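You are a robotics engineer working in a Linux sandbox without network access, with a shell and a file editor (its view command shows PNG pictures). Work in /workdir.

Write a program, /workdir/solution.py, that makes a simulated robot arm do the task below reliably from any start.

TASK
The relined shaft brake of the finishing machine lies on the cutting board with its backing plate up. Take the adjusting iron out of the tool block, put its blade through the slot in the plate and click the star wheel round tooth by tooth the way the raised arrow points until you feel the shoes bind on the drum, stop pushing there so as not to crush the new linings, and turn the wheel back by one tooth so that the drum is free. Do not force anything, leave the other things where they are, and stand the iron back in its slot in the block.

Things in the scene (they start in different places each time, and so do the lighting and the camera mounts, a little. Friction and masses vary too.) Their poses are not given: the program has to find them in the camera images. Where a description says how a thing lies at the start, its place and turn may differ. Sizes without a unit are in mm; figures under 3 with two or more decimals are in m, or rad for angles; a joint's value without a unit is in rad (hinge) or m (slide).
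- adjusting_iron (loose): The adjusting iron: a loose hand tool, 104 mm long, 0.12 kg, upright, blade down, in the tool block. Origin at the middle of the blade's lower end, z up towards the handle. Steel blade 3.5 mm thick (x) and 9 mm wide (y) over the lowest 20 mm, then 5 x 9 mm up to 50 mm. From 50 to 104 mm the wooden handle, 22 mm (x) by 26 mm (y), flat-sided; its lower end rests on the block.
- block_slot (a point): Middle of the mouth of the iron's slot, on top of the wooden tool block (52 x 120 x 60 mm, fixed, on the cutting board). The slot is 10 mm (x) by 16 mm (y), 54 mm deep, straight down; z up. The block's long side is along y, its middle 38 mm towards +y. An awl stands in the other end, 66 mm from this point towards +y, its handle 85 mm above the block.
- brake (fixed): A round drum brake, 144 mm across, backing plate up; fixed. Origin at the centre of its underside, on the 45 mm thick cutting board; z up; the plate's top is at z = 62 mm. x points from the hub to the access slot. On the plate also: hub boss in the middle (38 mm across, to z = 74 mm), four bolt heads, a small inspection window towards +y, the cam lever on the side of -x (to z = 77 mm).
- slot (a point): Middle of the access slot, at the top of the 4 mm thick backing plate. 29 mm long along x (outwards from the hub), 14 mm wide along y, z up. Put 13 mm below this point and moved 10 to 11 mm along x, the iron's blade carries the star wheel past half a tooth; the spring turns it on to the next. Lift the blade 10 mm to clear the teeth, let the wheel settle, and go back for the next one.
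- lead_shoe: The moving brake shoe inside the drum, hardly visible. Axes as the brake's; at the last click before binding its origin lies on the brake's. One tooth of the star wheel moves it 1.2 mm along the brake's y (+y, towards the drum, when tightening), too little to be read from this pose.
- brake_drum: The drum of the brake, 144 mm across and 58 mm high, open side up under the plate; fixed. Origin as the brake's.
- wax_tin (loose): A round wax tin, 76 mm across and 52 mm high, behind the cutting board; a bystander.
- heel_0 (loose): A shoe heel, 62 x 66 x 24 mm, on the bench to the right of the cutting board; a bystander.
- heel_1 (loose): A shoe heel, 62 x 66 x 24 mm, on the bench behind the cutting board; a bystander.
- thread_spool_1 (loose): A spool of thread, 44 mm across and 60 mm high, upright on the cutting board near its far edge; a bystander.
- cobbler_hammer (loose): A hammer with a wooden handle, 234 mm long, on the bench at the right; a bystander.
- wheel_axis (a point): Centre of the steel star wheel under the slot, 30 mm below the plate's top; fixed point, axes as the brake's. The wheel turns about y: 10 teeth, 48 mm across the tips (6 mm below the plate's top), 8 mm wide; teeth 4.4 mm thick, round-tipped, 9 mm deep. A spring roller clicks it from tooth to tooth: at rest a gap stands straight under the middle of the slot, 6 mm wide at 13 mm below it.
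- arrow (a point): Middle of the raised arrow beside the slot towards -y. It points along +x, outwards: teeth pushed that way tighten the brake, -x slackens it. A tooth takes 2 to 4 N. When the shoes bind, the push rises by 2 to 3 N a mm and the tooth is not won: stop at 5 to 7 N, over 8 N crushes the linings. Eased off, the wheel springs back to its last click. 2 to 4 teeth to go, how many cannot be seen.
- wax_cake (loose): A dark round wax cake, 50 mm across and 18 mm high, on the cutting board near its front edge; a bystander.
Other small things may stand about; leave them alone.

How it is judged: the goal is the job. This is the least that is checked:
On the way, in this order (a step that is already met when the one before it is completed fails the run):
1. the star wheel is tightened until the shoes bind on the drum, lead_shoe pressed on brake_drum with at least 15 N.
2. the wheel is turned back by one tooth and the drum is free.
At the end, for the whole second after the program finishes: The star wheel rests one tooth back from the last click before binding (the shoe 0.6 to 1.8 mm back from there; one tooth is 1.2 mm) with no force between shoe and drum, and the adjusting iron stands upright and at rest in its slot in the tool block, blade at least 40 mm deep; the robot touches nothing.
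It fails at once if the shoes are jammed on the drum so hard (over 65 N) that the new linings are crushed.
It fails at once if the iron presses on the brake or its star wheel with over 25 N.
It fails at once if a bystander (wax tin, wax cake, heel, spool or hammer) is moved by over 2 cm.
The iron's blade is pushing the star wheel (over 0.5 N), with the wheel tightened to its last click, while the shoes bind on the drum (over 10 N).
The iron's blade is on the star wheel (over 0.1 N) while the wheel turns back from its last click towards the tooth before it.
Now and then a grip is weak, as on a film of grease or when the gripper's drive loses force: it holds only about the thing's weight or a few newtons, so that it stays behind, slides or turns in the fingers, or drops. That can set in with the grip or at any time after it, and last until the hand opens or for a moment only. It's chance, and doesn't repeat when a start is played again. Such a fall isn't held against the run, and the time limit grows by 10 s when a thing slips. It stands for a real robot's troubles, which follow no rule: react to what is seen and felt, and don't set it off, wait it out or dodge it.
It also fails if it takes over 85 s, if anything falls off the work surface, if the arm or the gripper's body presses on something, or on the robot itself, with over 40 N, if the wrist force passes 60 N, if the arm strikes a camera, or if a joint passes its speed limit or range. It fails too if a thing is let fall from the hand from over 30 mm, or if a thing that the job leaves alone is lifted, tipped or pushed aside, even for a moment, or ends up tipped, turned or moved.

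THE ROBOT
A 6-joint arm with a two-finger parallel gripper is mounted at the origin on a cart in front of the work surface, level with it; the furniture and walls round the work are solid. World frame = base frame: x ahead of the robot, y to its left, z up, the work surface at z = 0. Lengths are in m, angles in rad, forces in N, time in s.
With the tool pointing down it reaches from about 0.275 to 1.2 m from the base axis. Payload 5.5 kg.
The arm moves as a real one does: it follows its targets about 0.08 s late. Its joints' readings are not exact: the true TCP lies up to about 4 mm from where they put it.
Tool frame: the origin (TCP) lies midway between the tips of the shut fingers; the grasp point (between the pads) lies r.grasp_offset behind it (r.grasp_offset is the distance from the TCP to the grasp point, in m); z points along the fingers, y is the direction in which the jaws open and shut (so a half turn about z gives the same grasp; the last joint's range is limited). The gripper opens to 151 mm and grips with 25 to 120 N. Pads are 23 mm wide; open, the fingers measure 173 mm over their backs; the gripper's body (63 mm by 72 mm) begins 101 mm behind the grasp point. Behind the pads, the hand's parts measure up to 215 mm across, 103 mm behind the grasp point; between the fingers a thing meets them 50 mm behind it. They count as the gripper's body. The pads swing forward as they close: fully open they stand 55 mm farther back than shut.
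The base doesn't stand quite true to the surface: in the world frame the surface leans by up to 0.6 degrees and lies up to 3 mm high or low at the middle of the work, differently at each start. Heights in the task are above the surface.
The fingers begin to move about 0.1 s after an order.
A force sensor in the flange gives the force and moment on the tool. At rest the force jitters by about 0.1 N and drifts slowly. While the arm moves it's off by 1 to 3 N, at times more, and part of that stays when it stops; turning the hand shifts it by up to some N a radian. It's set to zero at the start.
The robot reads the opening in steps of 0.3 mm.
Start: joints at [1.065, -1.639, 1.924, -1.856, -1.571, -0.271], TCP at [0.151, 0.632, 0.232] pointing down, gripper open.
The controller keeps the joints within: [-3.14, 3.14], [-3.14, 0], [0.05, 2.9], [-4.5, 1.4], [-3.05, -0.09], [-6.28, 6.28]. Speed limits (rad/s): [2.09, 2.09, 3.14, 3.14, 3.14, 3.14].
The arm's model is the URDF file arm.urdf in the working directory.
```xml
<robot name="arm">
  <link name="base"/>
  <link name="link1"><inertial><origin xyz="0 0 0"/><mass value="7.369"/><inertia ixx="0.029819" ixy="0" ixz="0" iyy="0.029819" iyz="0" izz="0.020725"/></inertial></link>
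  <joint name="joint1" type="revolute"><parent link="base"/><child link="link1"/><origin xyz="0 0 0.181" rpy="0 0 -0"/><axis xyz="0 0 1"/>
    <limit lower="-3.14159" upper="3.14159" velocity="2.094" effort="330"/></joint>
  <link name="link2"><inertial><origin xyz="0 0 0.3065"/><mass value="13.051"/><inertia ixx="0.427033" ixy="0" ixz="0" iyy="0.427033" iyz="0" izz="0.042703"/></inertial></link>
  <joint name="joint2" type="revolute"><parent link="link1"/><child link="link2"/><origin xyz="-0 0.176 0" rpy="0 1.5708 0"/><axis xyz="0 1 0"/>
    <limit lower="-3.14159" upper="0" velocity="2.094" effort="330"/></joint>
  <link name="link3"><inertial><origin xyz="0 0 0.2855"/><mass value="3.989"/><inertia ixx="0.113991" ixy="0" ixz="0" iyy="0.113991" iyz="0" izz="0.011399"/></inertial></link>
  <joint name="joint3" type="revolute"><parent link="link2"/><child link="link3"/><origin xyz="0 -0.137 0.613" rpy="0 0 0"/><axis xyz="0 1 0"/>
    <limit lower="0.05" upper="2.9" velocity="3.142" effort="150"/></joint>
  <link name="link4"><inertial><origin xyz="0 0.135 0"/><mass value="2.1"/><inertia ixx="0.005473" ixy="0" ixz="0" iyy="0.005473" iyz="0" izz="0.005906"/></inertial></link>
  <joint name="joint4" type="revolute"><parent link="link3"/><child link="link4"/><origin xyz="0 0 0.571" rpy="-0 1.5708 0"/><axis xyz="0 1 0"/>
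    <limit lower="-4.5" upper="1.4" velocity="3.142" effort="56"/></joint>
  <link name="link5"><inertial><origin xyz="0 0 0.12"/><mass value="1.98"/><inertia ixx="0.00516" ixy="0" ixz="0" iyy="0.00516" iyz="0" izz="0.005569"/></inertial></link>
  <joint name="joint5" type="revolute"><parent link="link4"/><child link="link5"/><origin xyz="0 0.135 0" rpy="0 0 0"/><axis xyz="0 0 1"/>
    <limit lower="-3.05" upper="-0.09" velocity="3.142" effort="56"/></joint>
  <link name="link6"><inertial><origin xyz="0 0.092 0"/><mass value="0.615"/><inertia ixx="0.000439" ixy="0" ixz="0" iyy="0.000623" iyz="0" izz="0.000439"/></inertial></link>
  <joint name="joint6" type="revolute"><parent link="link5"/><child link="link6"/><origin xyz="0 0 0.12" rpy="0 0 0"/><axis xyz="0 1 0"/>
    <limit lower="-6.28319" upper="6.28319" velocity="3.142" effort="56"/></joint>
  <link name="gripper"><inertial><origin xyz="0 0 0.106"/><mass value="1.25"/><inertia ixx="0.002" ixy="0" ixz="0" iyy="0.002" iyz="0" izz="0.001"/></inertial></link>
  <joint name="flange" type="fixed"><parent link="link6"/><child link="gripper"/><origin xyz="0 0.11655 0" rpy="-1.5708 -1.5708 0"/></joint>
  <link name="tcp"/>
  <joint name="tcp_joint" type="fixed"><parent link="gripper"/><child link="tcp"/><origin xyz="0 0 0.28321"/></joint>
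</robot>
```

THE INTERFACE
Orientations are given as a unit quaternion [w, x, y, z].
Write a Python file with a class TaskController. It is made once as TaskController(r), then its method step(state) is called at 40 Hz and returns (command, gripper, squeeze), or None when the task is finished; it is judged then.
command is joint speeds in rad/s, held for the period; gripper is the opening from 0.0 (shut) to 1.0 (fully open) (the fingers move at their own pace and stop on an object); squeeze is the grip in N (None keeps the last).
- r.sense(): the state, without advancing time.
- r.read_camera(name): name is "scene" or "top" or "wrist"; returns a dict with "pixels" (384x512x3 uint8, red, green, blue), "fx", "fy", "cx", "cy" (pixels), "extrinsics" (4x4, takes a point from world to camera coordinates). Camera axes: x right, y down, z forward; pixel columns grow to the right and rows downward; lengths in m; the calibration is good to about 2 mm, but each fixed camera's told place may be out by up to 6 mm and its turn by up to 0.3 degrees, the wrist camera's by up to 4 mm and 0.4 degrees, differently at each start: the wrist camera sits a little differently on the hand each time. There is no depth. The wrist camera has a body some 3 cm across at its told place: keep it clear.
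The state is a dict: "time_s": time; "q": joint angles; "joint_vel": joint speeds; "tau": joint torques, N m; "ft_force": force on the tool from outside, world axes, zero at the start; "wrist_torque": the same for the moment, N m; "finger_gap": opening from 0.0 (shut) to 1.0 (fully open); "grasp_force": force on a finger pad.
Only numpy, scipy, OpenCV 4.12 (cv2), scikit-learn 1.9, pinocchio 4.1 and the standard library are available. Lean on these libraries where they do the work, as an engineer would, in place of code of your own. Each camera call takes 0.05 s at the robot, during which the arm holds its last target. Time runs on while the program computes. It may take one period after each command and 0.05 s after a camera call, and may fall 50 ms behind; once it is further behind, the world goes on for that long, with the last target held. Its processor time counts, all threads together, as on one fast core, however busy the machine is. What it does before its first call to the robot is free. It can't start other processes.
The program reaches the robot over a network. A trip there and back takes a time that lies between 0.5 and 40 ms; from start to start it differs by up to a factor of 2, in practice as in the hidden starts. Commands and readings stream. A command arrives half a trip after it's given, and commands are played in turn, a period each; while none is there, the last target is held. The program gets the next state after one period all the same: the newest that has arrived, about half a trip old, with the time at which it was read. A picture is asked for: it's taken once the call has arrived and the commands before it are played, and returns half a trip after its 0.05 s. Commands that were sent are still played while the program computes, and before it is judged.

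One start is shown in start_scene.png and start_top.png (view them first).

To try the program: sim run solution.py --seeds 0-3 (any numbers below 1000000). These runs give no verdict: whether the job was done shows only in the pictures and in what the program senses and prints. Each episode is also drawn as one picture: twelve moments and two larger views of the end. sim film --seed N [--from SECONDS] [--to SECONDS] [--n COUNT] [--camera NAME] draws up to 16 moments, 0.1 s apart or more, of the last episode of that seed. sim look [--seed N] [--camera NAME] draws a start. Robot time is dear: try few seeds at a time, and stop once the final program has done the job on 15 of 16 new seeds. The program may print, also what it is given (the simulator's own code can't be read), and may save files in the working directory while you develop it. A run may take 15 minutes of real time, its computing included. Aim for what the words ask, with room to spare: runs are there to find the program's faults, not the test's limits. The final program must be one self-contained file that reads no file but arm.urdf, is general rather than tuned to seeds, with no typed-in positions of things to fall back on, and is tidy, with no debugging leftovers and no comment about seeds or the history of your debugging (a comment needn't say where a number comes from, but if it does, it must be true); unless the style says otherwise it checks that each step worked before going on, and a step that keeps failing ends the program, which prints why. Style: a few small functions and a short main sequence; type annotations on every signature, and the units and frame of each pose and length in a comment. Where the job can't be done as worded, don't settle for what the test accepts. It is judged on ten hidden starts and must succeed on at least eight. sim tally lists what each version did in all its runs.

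View /workdir/start_scene.png

View /workdir/start_top.png

```bash
cd /workdir; ls -la; sim --help; sim run --help; sim look --help; sim film --help; nproc
```

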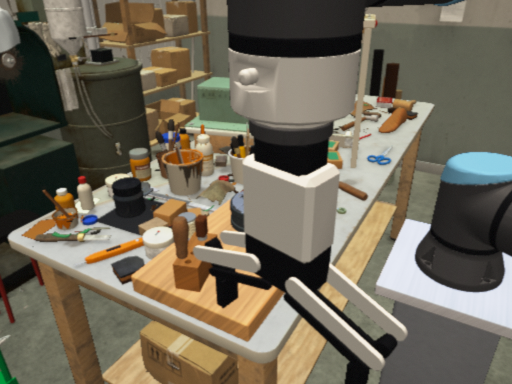

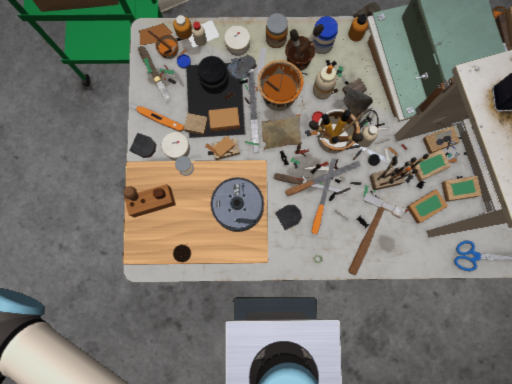

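```text
total 564
drwxr-xr-x  3 agent agent   4096 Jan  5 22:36 .
drwxr-xr-x 23 root  root    4096 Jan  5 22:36 ..
-rw-r--r--  1 agent agent   2863 Jan  1  1970 arm.urdf
drwxr-xr-x  2 agent agent   4096 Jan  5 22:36 pics
-rw-r--r--  1 agent agent 292767 Jan  1  1970 start_scene.png
-rw-r--r--  1 agent agent 264795 Jan  1  1970 start_top.png
usage: sim [-h] {run,look,film,tally} ...

positional arguments:
  {run,look,film,tally}

options:
  -h, --help            show this help message and exit
usage: sim run [-h] [--seeds SEEDS] [--film] program

positional arguments:
  program

options:
  -h, --help     show this help message and exit
  --seeds SEEDS
  --film
usage: sim look [-h] [--seed SEED] [--camera CAMERA]

options:
  -h, --help       show this help message and exit
  --seed SEED
  --camera CAMERA
usage: sim film [-h] [--seed SEED] [--from START] [--to STOP] [--n N]
                [--camera CAMERA]

options:
  -h, --help       show this help message and exit
  --seed SEED
  --from START
  --to STOP
  --n N
  --camera CAMERA
4
```

```bash
cd /workdir; for s in 0 1 2 3 4 5; do sim look --seed $s --camera top; done; sim look --seed 0 --camera wrist; sim look --seed 1;  ls pics; sim tally; python3 -c "import pinocchio, cv2, matplotlib; print(1)"
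```

```text
picture: /workdir/pics/look_1.png
picture: /workdir/pics/look_2.png
picture: /workdir/pics/look_3.png
picture: /workdir/pics/look_4.png
picture: /workdir/pics/look_5.png
picture: /workdir/pics/look_6.png
picture: /workdir/pics/look_7.png
picture: /workdir/pics/look_8.png
look_1.png
look_2.png
look_3.png
look_4.png
look_5.png
look_6.png
look_7.png
look_8.png
no runs yet
Traceback (most recent call last):
  File "<string>", line 1, in <module>
    import pinocchio, cv2, matplotlib; print(1)
    ^^^^^^^^^^^^^^^^^^^^^^^^^^^^^^^^^
ModuleNotFoundError: No module named 'matplotlib'
```

```bash
cd /workdir; python3 -c "
import cv2,numpy as np
I=[cv2.imread(f'pics/look_{i}.png') for i in range(1,9)]
print([i.shape for i in I])
cv2.imwrite('m.png',np.vstack([np.hstack(I[0:3]),np.hstack(I[3:6])]))"
```

View /workdir/m.png

View /workdir/pics/look_7.png

View /workdir/pics/look_8.png

```text
[(384, 512, 3), (384, 512, 3), (384, 512, 3), (384, 512, 3), (384, 512, 3), (384, 512, 3), (384, 512, 3), (384, 512, 3)]
```

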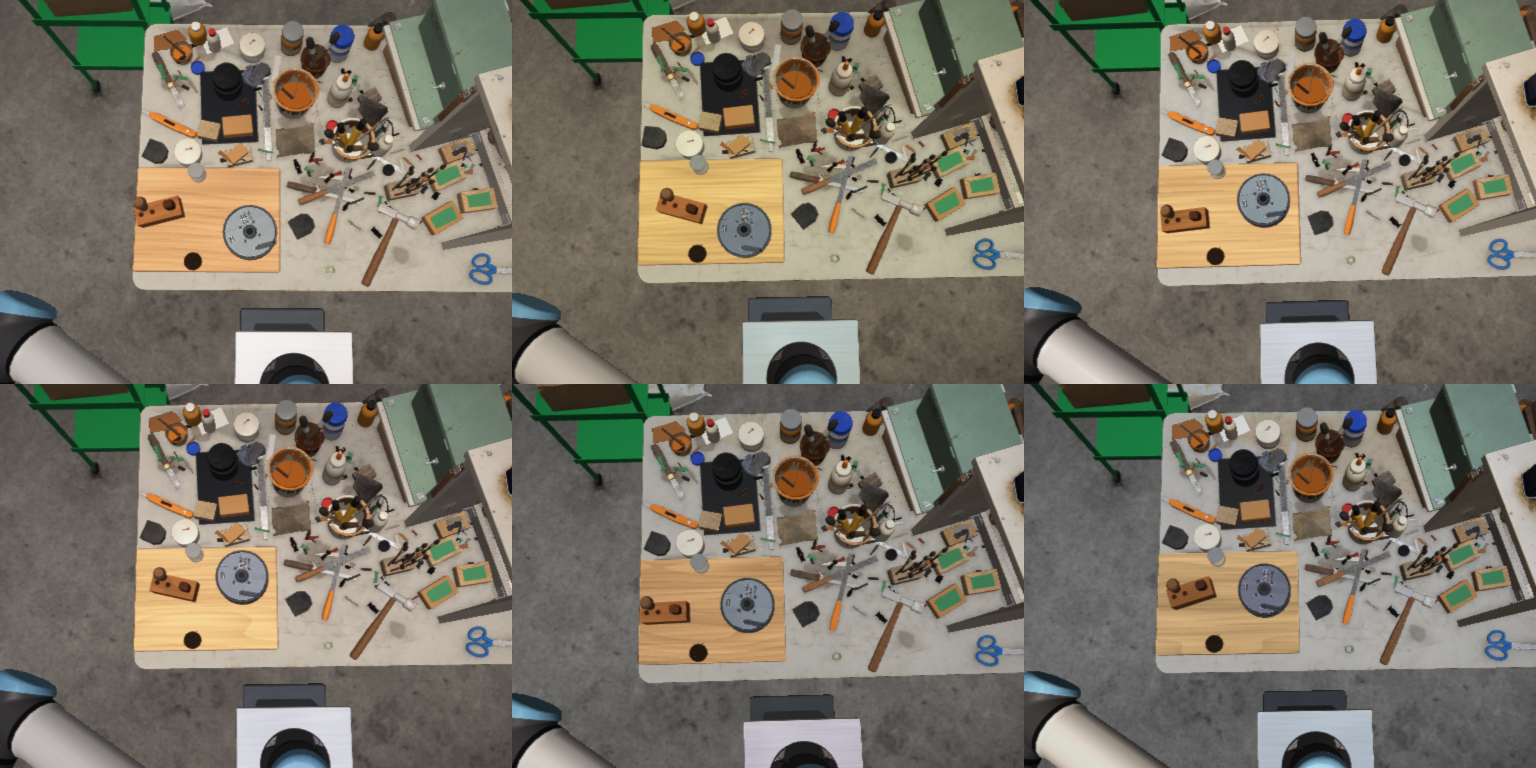

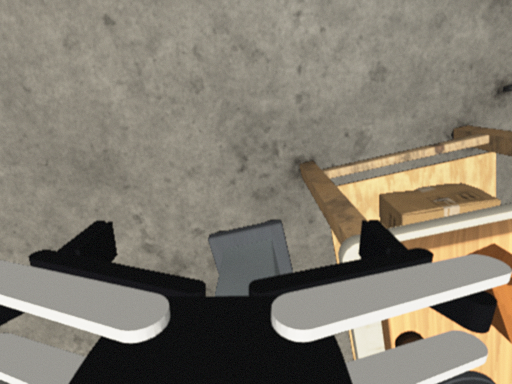

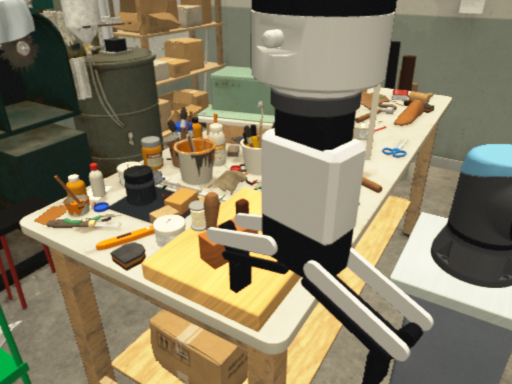

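```bash
cd /workdir; mkdir -p d; cat > p0.py <<'E'
import numpy as np, pickle, pinocchio as pin, time
np.set_printoptions(precision=4,suppress=True)
class TaskController:
    def __init__(s,r):
        s.r=r
        m=pin.buildModelFromUrdf('arm.urdf');d=m.createData()
        st=r.sense();print(st, r.grasp_offset)
        pin.framesForwardKinematics(m,d,np.array(st['q']));T=d.oMf[m.getFrameId('tcp')].homogeneous
        print(T)
        o={}
        for n in('scene','top','wrist'):
            c=r.read_camera(n);o[n]=c
            print(n,{k:v for k,v in c.items() if k not in('pixels','extrinsics')});print(np.linalg.inv(c['extrinsics']))
        print(np.linalg.inv(T)@np.linalg.inv(c['extrinsics']))
        pickle.dump(o,open('d/p0_%d.pkl'%(abs(c['extrinsics'][0][3])*1e6),'wb'))
    def step(s,st): return None
E
sim run p0.py --seeds 0-1; ls d
```

```text
seed 0: ran (1.45 s)
  peaks (forces smoothed over 0.04 s; joint_speed as a share of its limit): {'wrist_N': 0.03, 'joint_speed': 0.0}
  printed:
    {'time_s': 0.0, 'q': array([ 1.065 , -1.6387,  1.9242, -1.8563, -1.5708, -0.271 ]), 'joint_vel': array([ 0.0017, -0.001 , -0.0026, -0.001 , -0.0022, -0.0001]), 'tau': array([  0.0812, -40.8701, -47.0884,  -4.5733,  -0.0031,   0.0218]), 'ft_force': array([0., 0., 0.]), 'wrist_torque': array([-0.0001, -0.0011,  0.0007]), 'grasp_force': 0.0, 'finger_gap': 1.0003846153846154} 0.018
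    [[ 0.2326  0.9726  0.      0.1512]
     [ 0.9726 -0.2326 -0.      0.6322]
     [-0.      0.     -1.      0.232 ]
     [ 0.      0.      0.      1.    ]]
    scene {'fx': 408.9786402252898, 'fy': 408.9786402252898, 'cx': 258.0119702134355, 'cy': 186.7488206007227}
    [[-0.8758 -0.2061  0.4365  0.0195]
     [-0.482   0.4203 -0.7687  0.8713]
     [-0.0251 -0.8837 -0.4675  0.5834]
     [ 0.      0.      0.      1.    ]]
    top {'fx': 489.0853078864331, 'fy': 489.0853078864331, 'cx': 262.2964956557133, 'cy': 195.56629113837454}
    [[ 0.0026 -0.9857  0.1686  0.294 ]
     [-1.     -0.002   0.0037  0.0826]
     [-0.0033 -0.1686 -0.9857  1.3885]
     [ 0.      0.      0.      1.    ]]
    wrist {'fx': 298.42840884754094, 'fy': 298.42840884754094, 'cx': 256.39074745837604, 'cy': 190.90479159056784}
    [[ 0.9726 -0.2218 -0.0698  0.1814]
     [-0.2326 -0.9278 -0.2918  0.7075]
     [-0.0001  0.3    -0.9539  0.4557]
     [ 0.      0.      0.      1.    ]]
    [[ 0.0001 -0.9539 -0.3     0.0803]
     [ 1.      0.0001 -0.      0.0119]
     [ 0.0001 -0.3     0.9539 -0.2237]
     [ 0.      0.      0.      1.    ]]
seed 1: ran (1.45 s)
  peaks (forces smoothed over 0.04 s; joint_speed as a share of its limit): {'wrist_N': 0.03, 'joint_speed': 0.0}
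  printed:
    {'time_s': 0.0, 'q': array([ 1.065 , -1.6387,  1.9242, -1.8563, -1.5708, -0.271 ]), 'joint_vel': array([-0.0005,  0.0006, -0.0023, -0.    ,  0.0033,  0.002 ]), 'tau': array([ -0.3945, -40.1682, -47.2065,  -4.5936,   0.0441,   0.0503]), 'ft_force': array([0., 0., 0.]), 'wrist_torque': array([0.0129, 0.0086, 0.0048]), 'grasp_force': 0.0, 'finger_gap': 1.0003846153846154} 0.018
    [[ 0.2326  0.9726  0.      0.1512]
     [ 0.9726 -0.2326 -0.      0.6322]
     [-0.      0.     -1.      0.232 ]
     [ 0.      0.      0.      1.    ]]
    scene {'fx': 408.9786402252898, 'fy': 408.9786402252898, 'cx': 258.0119702134355, 'cy': 186.7488206007227}
    [[-0.8546 -0.247   0.4567  0.0404]
     [-0.5192  0.4015 -0.7544  0.8932]
     [ 0.003  -0.8819 -0.4714  0.5822]
     [ 0.      0.      0.      1.    ]]
    top {'fx': 489.0853078864331, 'fy': 489.0853078864331, 'cx': 262.2964956557133, 'cy': 195.56629113837454}
    [[-0.0191 -0.9905  0.1363  0.305 ]
     [-0.9998  0.0183 -0.0072  0.0804]
     [ 0.0046 -0.1364 -0.9906  1.3828]
     [ 0.      0.      0.      1.    ]]
    wrist {'fx': 298.42840884754094, 'fy': 298.42840884754094, 'cx': 256.39074745837604, 'cy': 190.90479159056784}
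    [[ 0.9726 -0.2218 -0.0698  0.1814]
     [-0.2326 -0.9278 -0.2918  0.7075]
     [-0.0001  0.3    -0.9539  0.4558]
     [ 0.      0.      0.      1.    ]]
    [[ 0.0001 -0.9539 -0.3     0.0803]
     [ 1.      0.0001 -0.      0.0119]
     [ 0.0001 -0.3     0.9539 -0.2237]
     [ 0.      0.      0.      1.    ]]
2 run
p0_11877.pkl
p0_11880.pkl
```

```bash
cd /workdir; cat > t1.py <<'E'
import numpy as np,cv2,pickle,glob
out=[]
for f in sorted(glob.glob('d/p0_*')):
    c=pickle.load(open(f,'rb'))['top']
    X,Y=np.meshgrid(np.arange(0.75,0.2,-0.001),np.arange(0.55,-0.05,-0.001),indexing='ij')
    P=np.stack([X,Y,0*X+.105,0*X+1],-1)@np.array(c['extrinsics']).T
    u=(c['fx']*P[...,0]/P[...,2]+c['cx']).astype('f');v=(c['fy']*P[...,1]/P[...,2]+c['cy']).astype('f')
    out.append(cv2.remap(c['pixels'][...,::-1].copy(),u,v,cv2.INTER_CUBIC))
cv2.imwrite('m.png',np.hstack(out))
E
python3 t1.py
```

View /workdir/m.png

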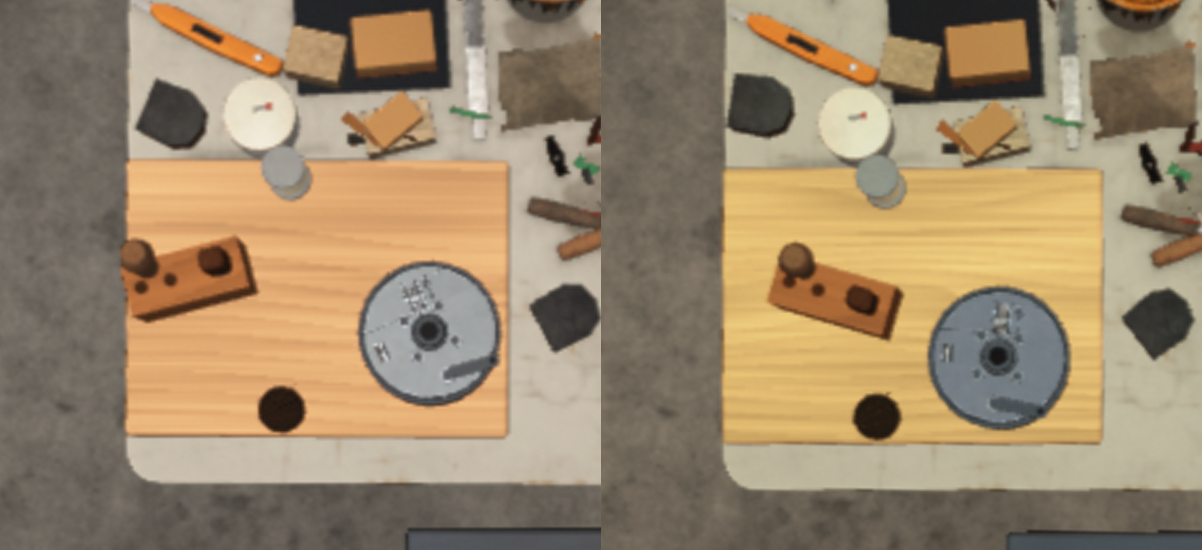

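```bash
cd /workdir; cat > base.py <<'E'
import numpy as np, pickle, pinocchio as pin, cv2
from scipy.spatial.transform import Rotation as Rot
np.set_printoptions(precision=4,suppress=True,linewidth=150)
DT=0.025
def pose(p,yaw=0.):
    T=np.eye(4);T[:3,:3]=Rot.from_euler('z',yaw).as_matrix();T[:3,3]=p;return T
DOWN=np.array([[0,1,0,0],[1,0,0,0],[0,0,-1,0],[0,0,0,1.]])
def coarse(c):
    s=0.002
    X,Y=np.meshgrid(np.arange(0.2,0.9,s),np.arange(-0.4,0.65,s))
    P=np.stack([X,Y,0*X+.105,0*X+1],-1)@np.array(c['extrinsics']).T
    u=(c['fx']*P[...,0]/P[...,2]+c['cx']).astype('f');v=(c['fy']*P[...,1]/P[...,2]+c['cy']).astype('f')
    im=cv2.remap(c['pixels'],u,v,cv2.INTER_LINEAR).astype('f')
    warm=(im[...,0]-im[...,2])>0.3*im[...,0]+5
    m=cv2.morphologyEx(warm.astype('u1'),cv2.MORPH_OPEN,np.ones((9,9)))
    cs,_=cv2.findContours(m,cv2.RETR_EXTERNAL,cv2.CHAIN_APPROX_SIMPLE)
    board=cv2.fillConvexPoly(np.zeros_like(m),cv2.convexHull(max(cs,key=cv2.contourArea)),1)>0
    g=np.median(im[...,1][board&warm])
    k=cv2.circle(np.zeros((81,81),'f'),(40,40),36,1,-1)
    sc=cv2.filter2D((board&~warm).astype('f'),-1,k/k.sum());i=np.unravel_index(sc.argmax(),sc.shape)
    brake=np.array([X[i],Y[i],.107]);q1=sc.max()
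    dark=(cv2.dilate(board.astype('u1'),np.ones((9,9)))>0)&warm&(im[...,1]<.7*g)
    best=(0,)
    for yaw in np.arange(-90,90,4):
        k=cv2.fillConvexPoly(np.zeros((81,81),'f'),np.round(cv2.boxPoints(((40,40),(26,60),float(yaw)))).astype('i'),1)
        sc=cv2.filter2D(dark.astype('f'),-1,k/k.sum());i=np.unravel_index(sc.argmax(),sc.shape)
        if sc.max()>best[0]:best=(sc.max(),pose([X[i],Y[i],.105],np.radians(yaw)))
    print(q1,best[0])
    return brake,best[1]@pose([0,-.038,0])
class Base:
    def __init__(s,r):
        s.m=pin.buildModelFromUrdf('arm.urdf');s.d=s.m.createData();s.f=s.m.getFrameId('tcp')
        s.r=r;s.st=r.sense();s.q=np.array(s.st['q']);s.grip=1.;s.sq=60;s.g=s.main();s.log=[];s.pics=[]
    def fk(s,q):
        pin.framesForwardKinematics(s.m,s.d,np.array(q));return s.d.oMf[s.f].homogeneous.copy()
    def to(s,T):
        q=s.q.copy()
        for _ in range(3):
            C=s.fk(q);e=np.r_[T[:3,3]-C[:3,3],pin.log3(T[:3,:3]@C[:3,:3].T)]
            q+=np.linalg.solve(pin.computeFrameJacobian(s.m,s.d,q,s.f,pin.LOCAL_WORLD_ALIGNED),e)
        v=(q-s.q)/DT;s.q=q;return v
    def move(s,T,v=.3,w=1.):
        A=s.fk(s.q);rv=pin.log3(T[:3,:3]@A[:3,:3].T);dp=T[:3,3]-A[:3,3];D=np.linalg.norm(dp)
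        n=int(max(D/v,np.linalg.norm(rv)/w,np.sqrt(6*D/1.5),.2)/DT)+1
        for i in range(1,n+1):
            t=i/n;t=t**3*(10-15*t+6*t*t);C=A.copy();C[:3,3]+=t*dp;C[:3,:3]=pin.exp3(t*rv)@A[:3,:3]
            yield s.to(C)
    def wait(s,t):
        for _ in range(round(t/DT)): yield np.zeros(6)
    def snap(s,tag,n='wrist'):
        c=s.r.read_camera(n);c.update(tag=tag,tcp=s.fk(s.st['q']),cmd=s.fk(s.q),t=s.st['time_s'],gap=s.st['finger_gap']);s.pics.append(c);return c
    def step(s,st):
        s.st=st;s.log.append(dict(st,qc=s.q.copy()))
        try:v=next(s.g)
        except StopIteration:
            import glob
            n='d/%s_%d.pkl'%(s.name,abs(s.pics[0]['extrinsics'][0][3])*1e6);print(n)
            pickle.dump((s.pics,s.log),open(n,'wb'));return None
        return v,s.grip,s.sq
E
cat base.py > p1.py; cat >> p1.py <<'E'
class TaskController(Base):
    name='sv'
    def main(s):
        brake,blk=coarse(s.snap('top','top'));print(brake,blk)
        s.grip=.4
        for tag,T in [('blk0',blk@pose([0,0,.13])),('blk1',blk@pose([0,0.04,.11])),('blk2',blk@pose([0,0,.065])),('up',blk@pose([0,0,.11])),
            ('br0',pose(brake+[0,0.03,.11])),('br1',pose(brake+[.04,0.03,.03])),('br2',pose(brake+[.04,0,.03])),('br3',pose(brake+[.04,-.03,.03],np.pi-.01))]:
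            yield from s.move(T@DOWN);yield from s.wait(.4);s.snap(tag)
        s.snap('scene','scene');s.snap('top2','top')
E
sim run p1.py --seeds 0-2
cat > show.py <<'E'
import sys,pickle,cv2,numpy as np
p,l=pickle.load(open(sys.argv[1],'rb'))[:2]
k=float(sys.argv[2]);idx=[int(a) for a in sys.argv[3:]] or range(len(p))
I=[cv2.putText(cv2.resize(p[i]['pixels'][...,::-1].copy(),None,fx=k,fy=k,interpolation=cv2.INTER_CUBIC),f"{i} {p[i]['tag']} {p[i]['t']:.1f}",(5,20),0,.6,(0,0,255),2) for i in idx]
w=min(len(I),max(1,int(4/k)))
while len(I)%w:I.append(I[0]*0)
cv2.imwrite('m.png',np.vstack([np.hstack(I[i:i+w]) for i in range(0,len(I),w)]))
E
```

```text
seed 0: ran (13.12 s, 0.24 s of it while the program computed)
  peaks (forces smoothed over 0.04 s; joint_speed as a share of its limit): {'wrist_N': 2.45, 'joint_speed': 0.6}
  printed:
    0.9805082 0.98584616
    [0.418 0.12  0.107] [[ 0.9703 -0.2419  0.      0.4792]
     [ 0.2419  0.9703  0.      0.3251]
     [ 0.      0.      1.      0.105 ]
     [ 0.      0.      0.      1.    ]]
    d/sv_86394.pkl
seed 1: ran (12.96 s, 0.25 s of it while the program computed)
  peaks (forces smoothed over 0.04 s; joint_speed as a share of its limit): {'wrist_N': 2.38, 'joint_speed': 0.6}
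  printed:
    0.977054 0.97984594
    [0.392 0.152 0.107] [[ 0.9511  0.309   0.      0.4423]
     [-0.309   0.9511  0.      0.2799]
     [ 0.      0.      1.      0.105 ]
     [ 0.      0.      0.      1.    ]]
    d/sv_79770.pkl
seed 2: ran (13.0 s, 0.24 s of it while the program computed)
  peaks (forces smoothed over 0.04 s; joint_speed as a share of its limit): {'wrist_N': 2.4, 'joint_speed': 0.6}
  printed:
    0.9916111 0.99877906
    [0.488 0.138 0.107] [[ 0.9945 -0.1045  0.      0.444 ]
     [ 0.1045  0.9945  0.      0.3122]
     [ 0.      0.      1.      0.105 ]
     [ 0.      0.      0.      1.    ]]
    d/sv_90911.pkl
seed 0 drawn, picture: /workdir/pics/film_5_0.png
seed 1 drawn, picture: /workdir/pics/film_5_1.png
seed 2 drawn, picture: /workdir/pics/film_5_2.png
3 run
```

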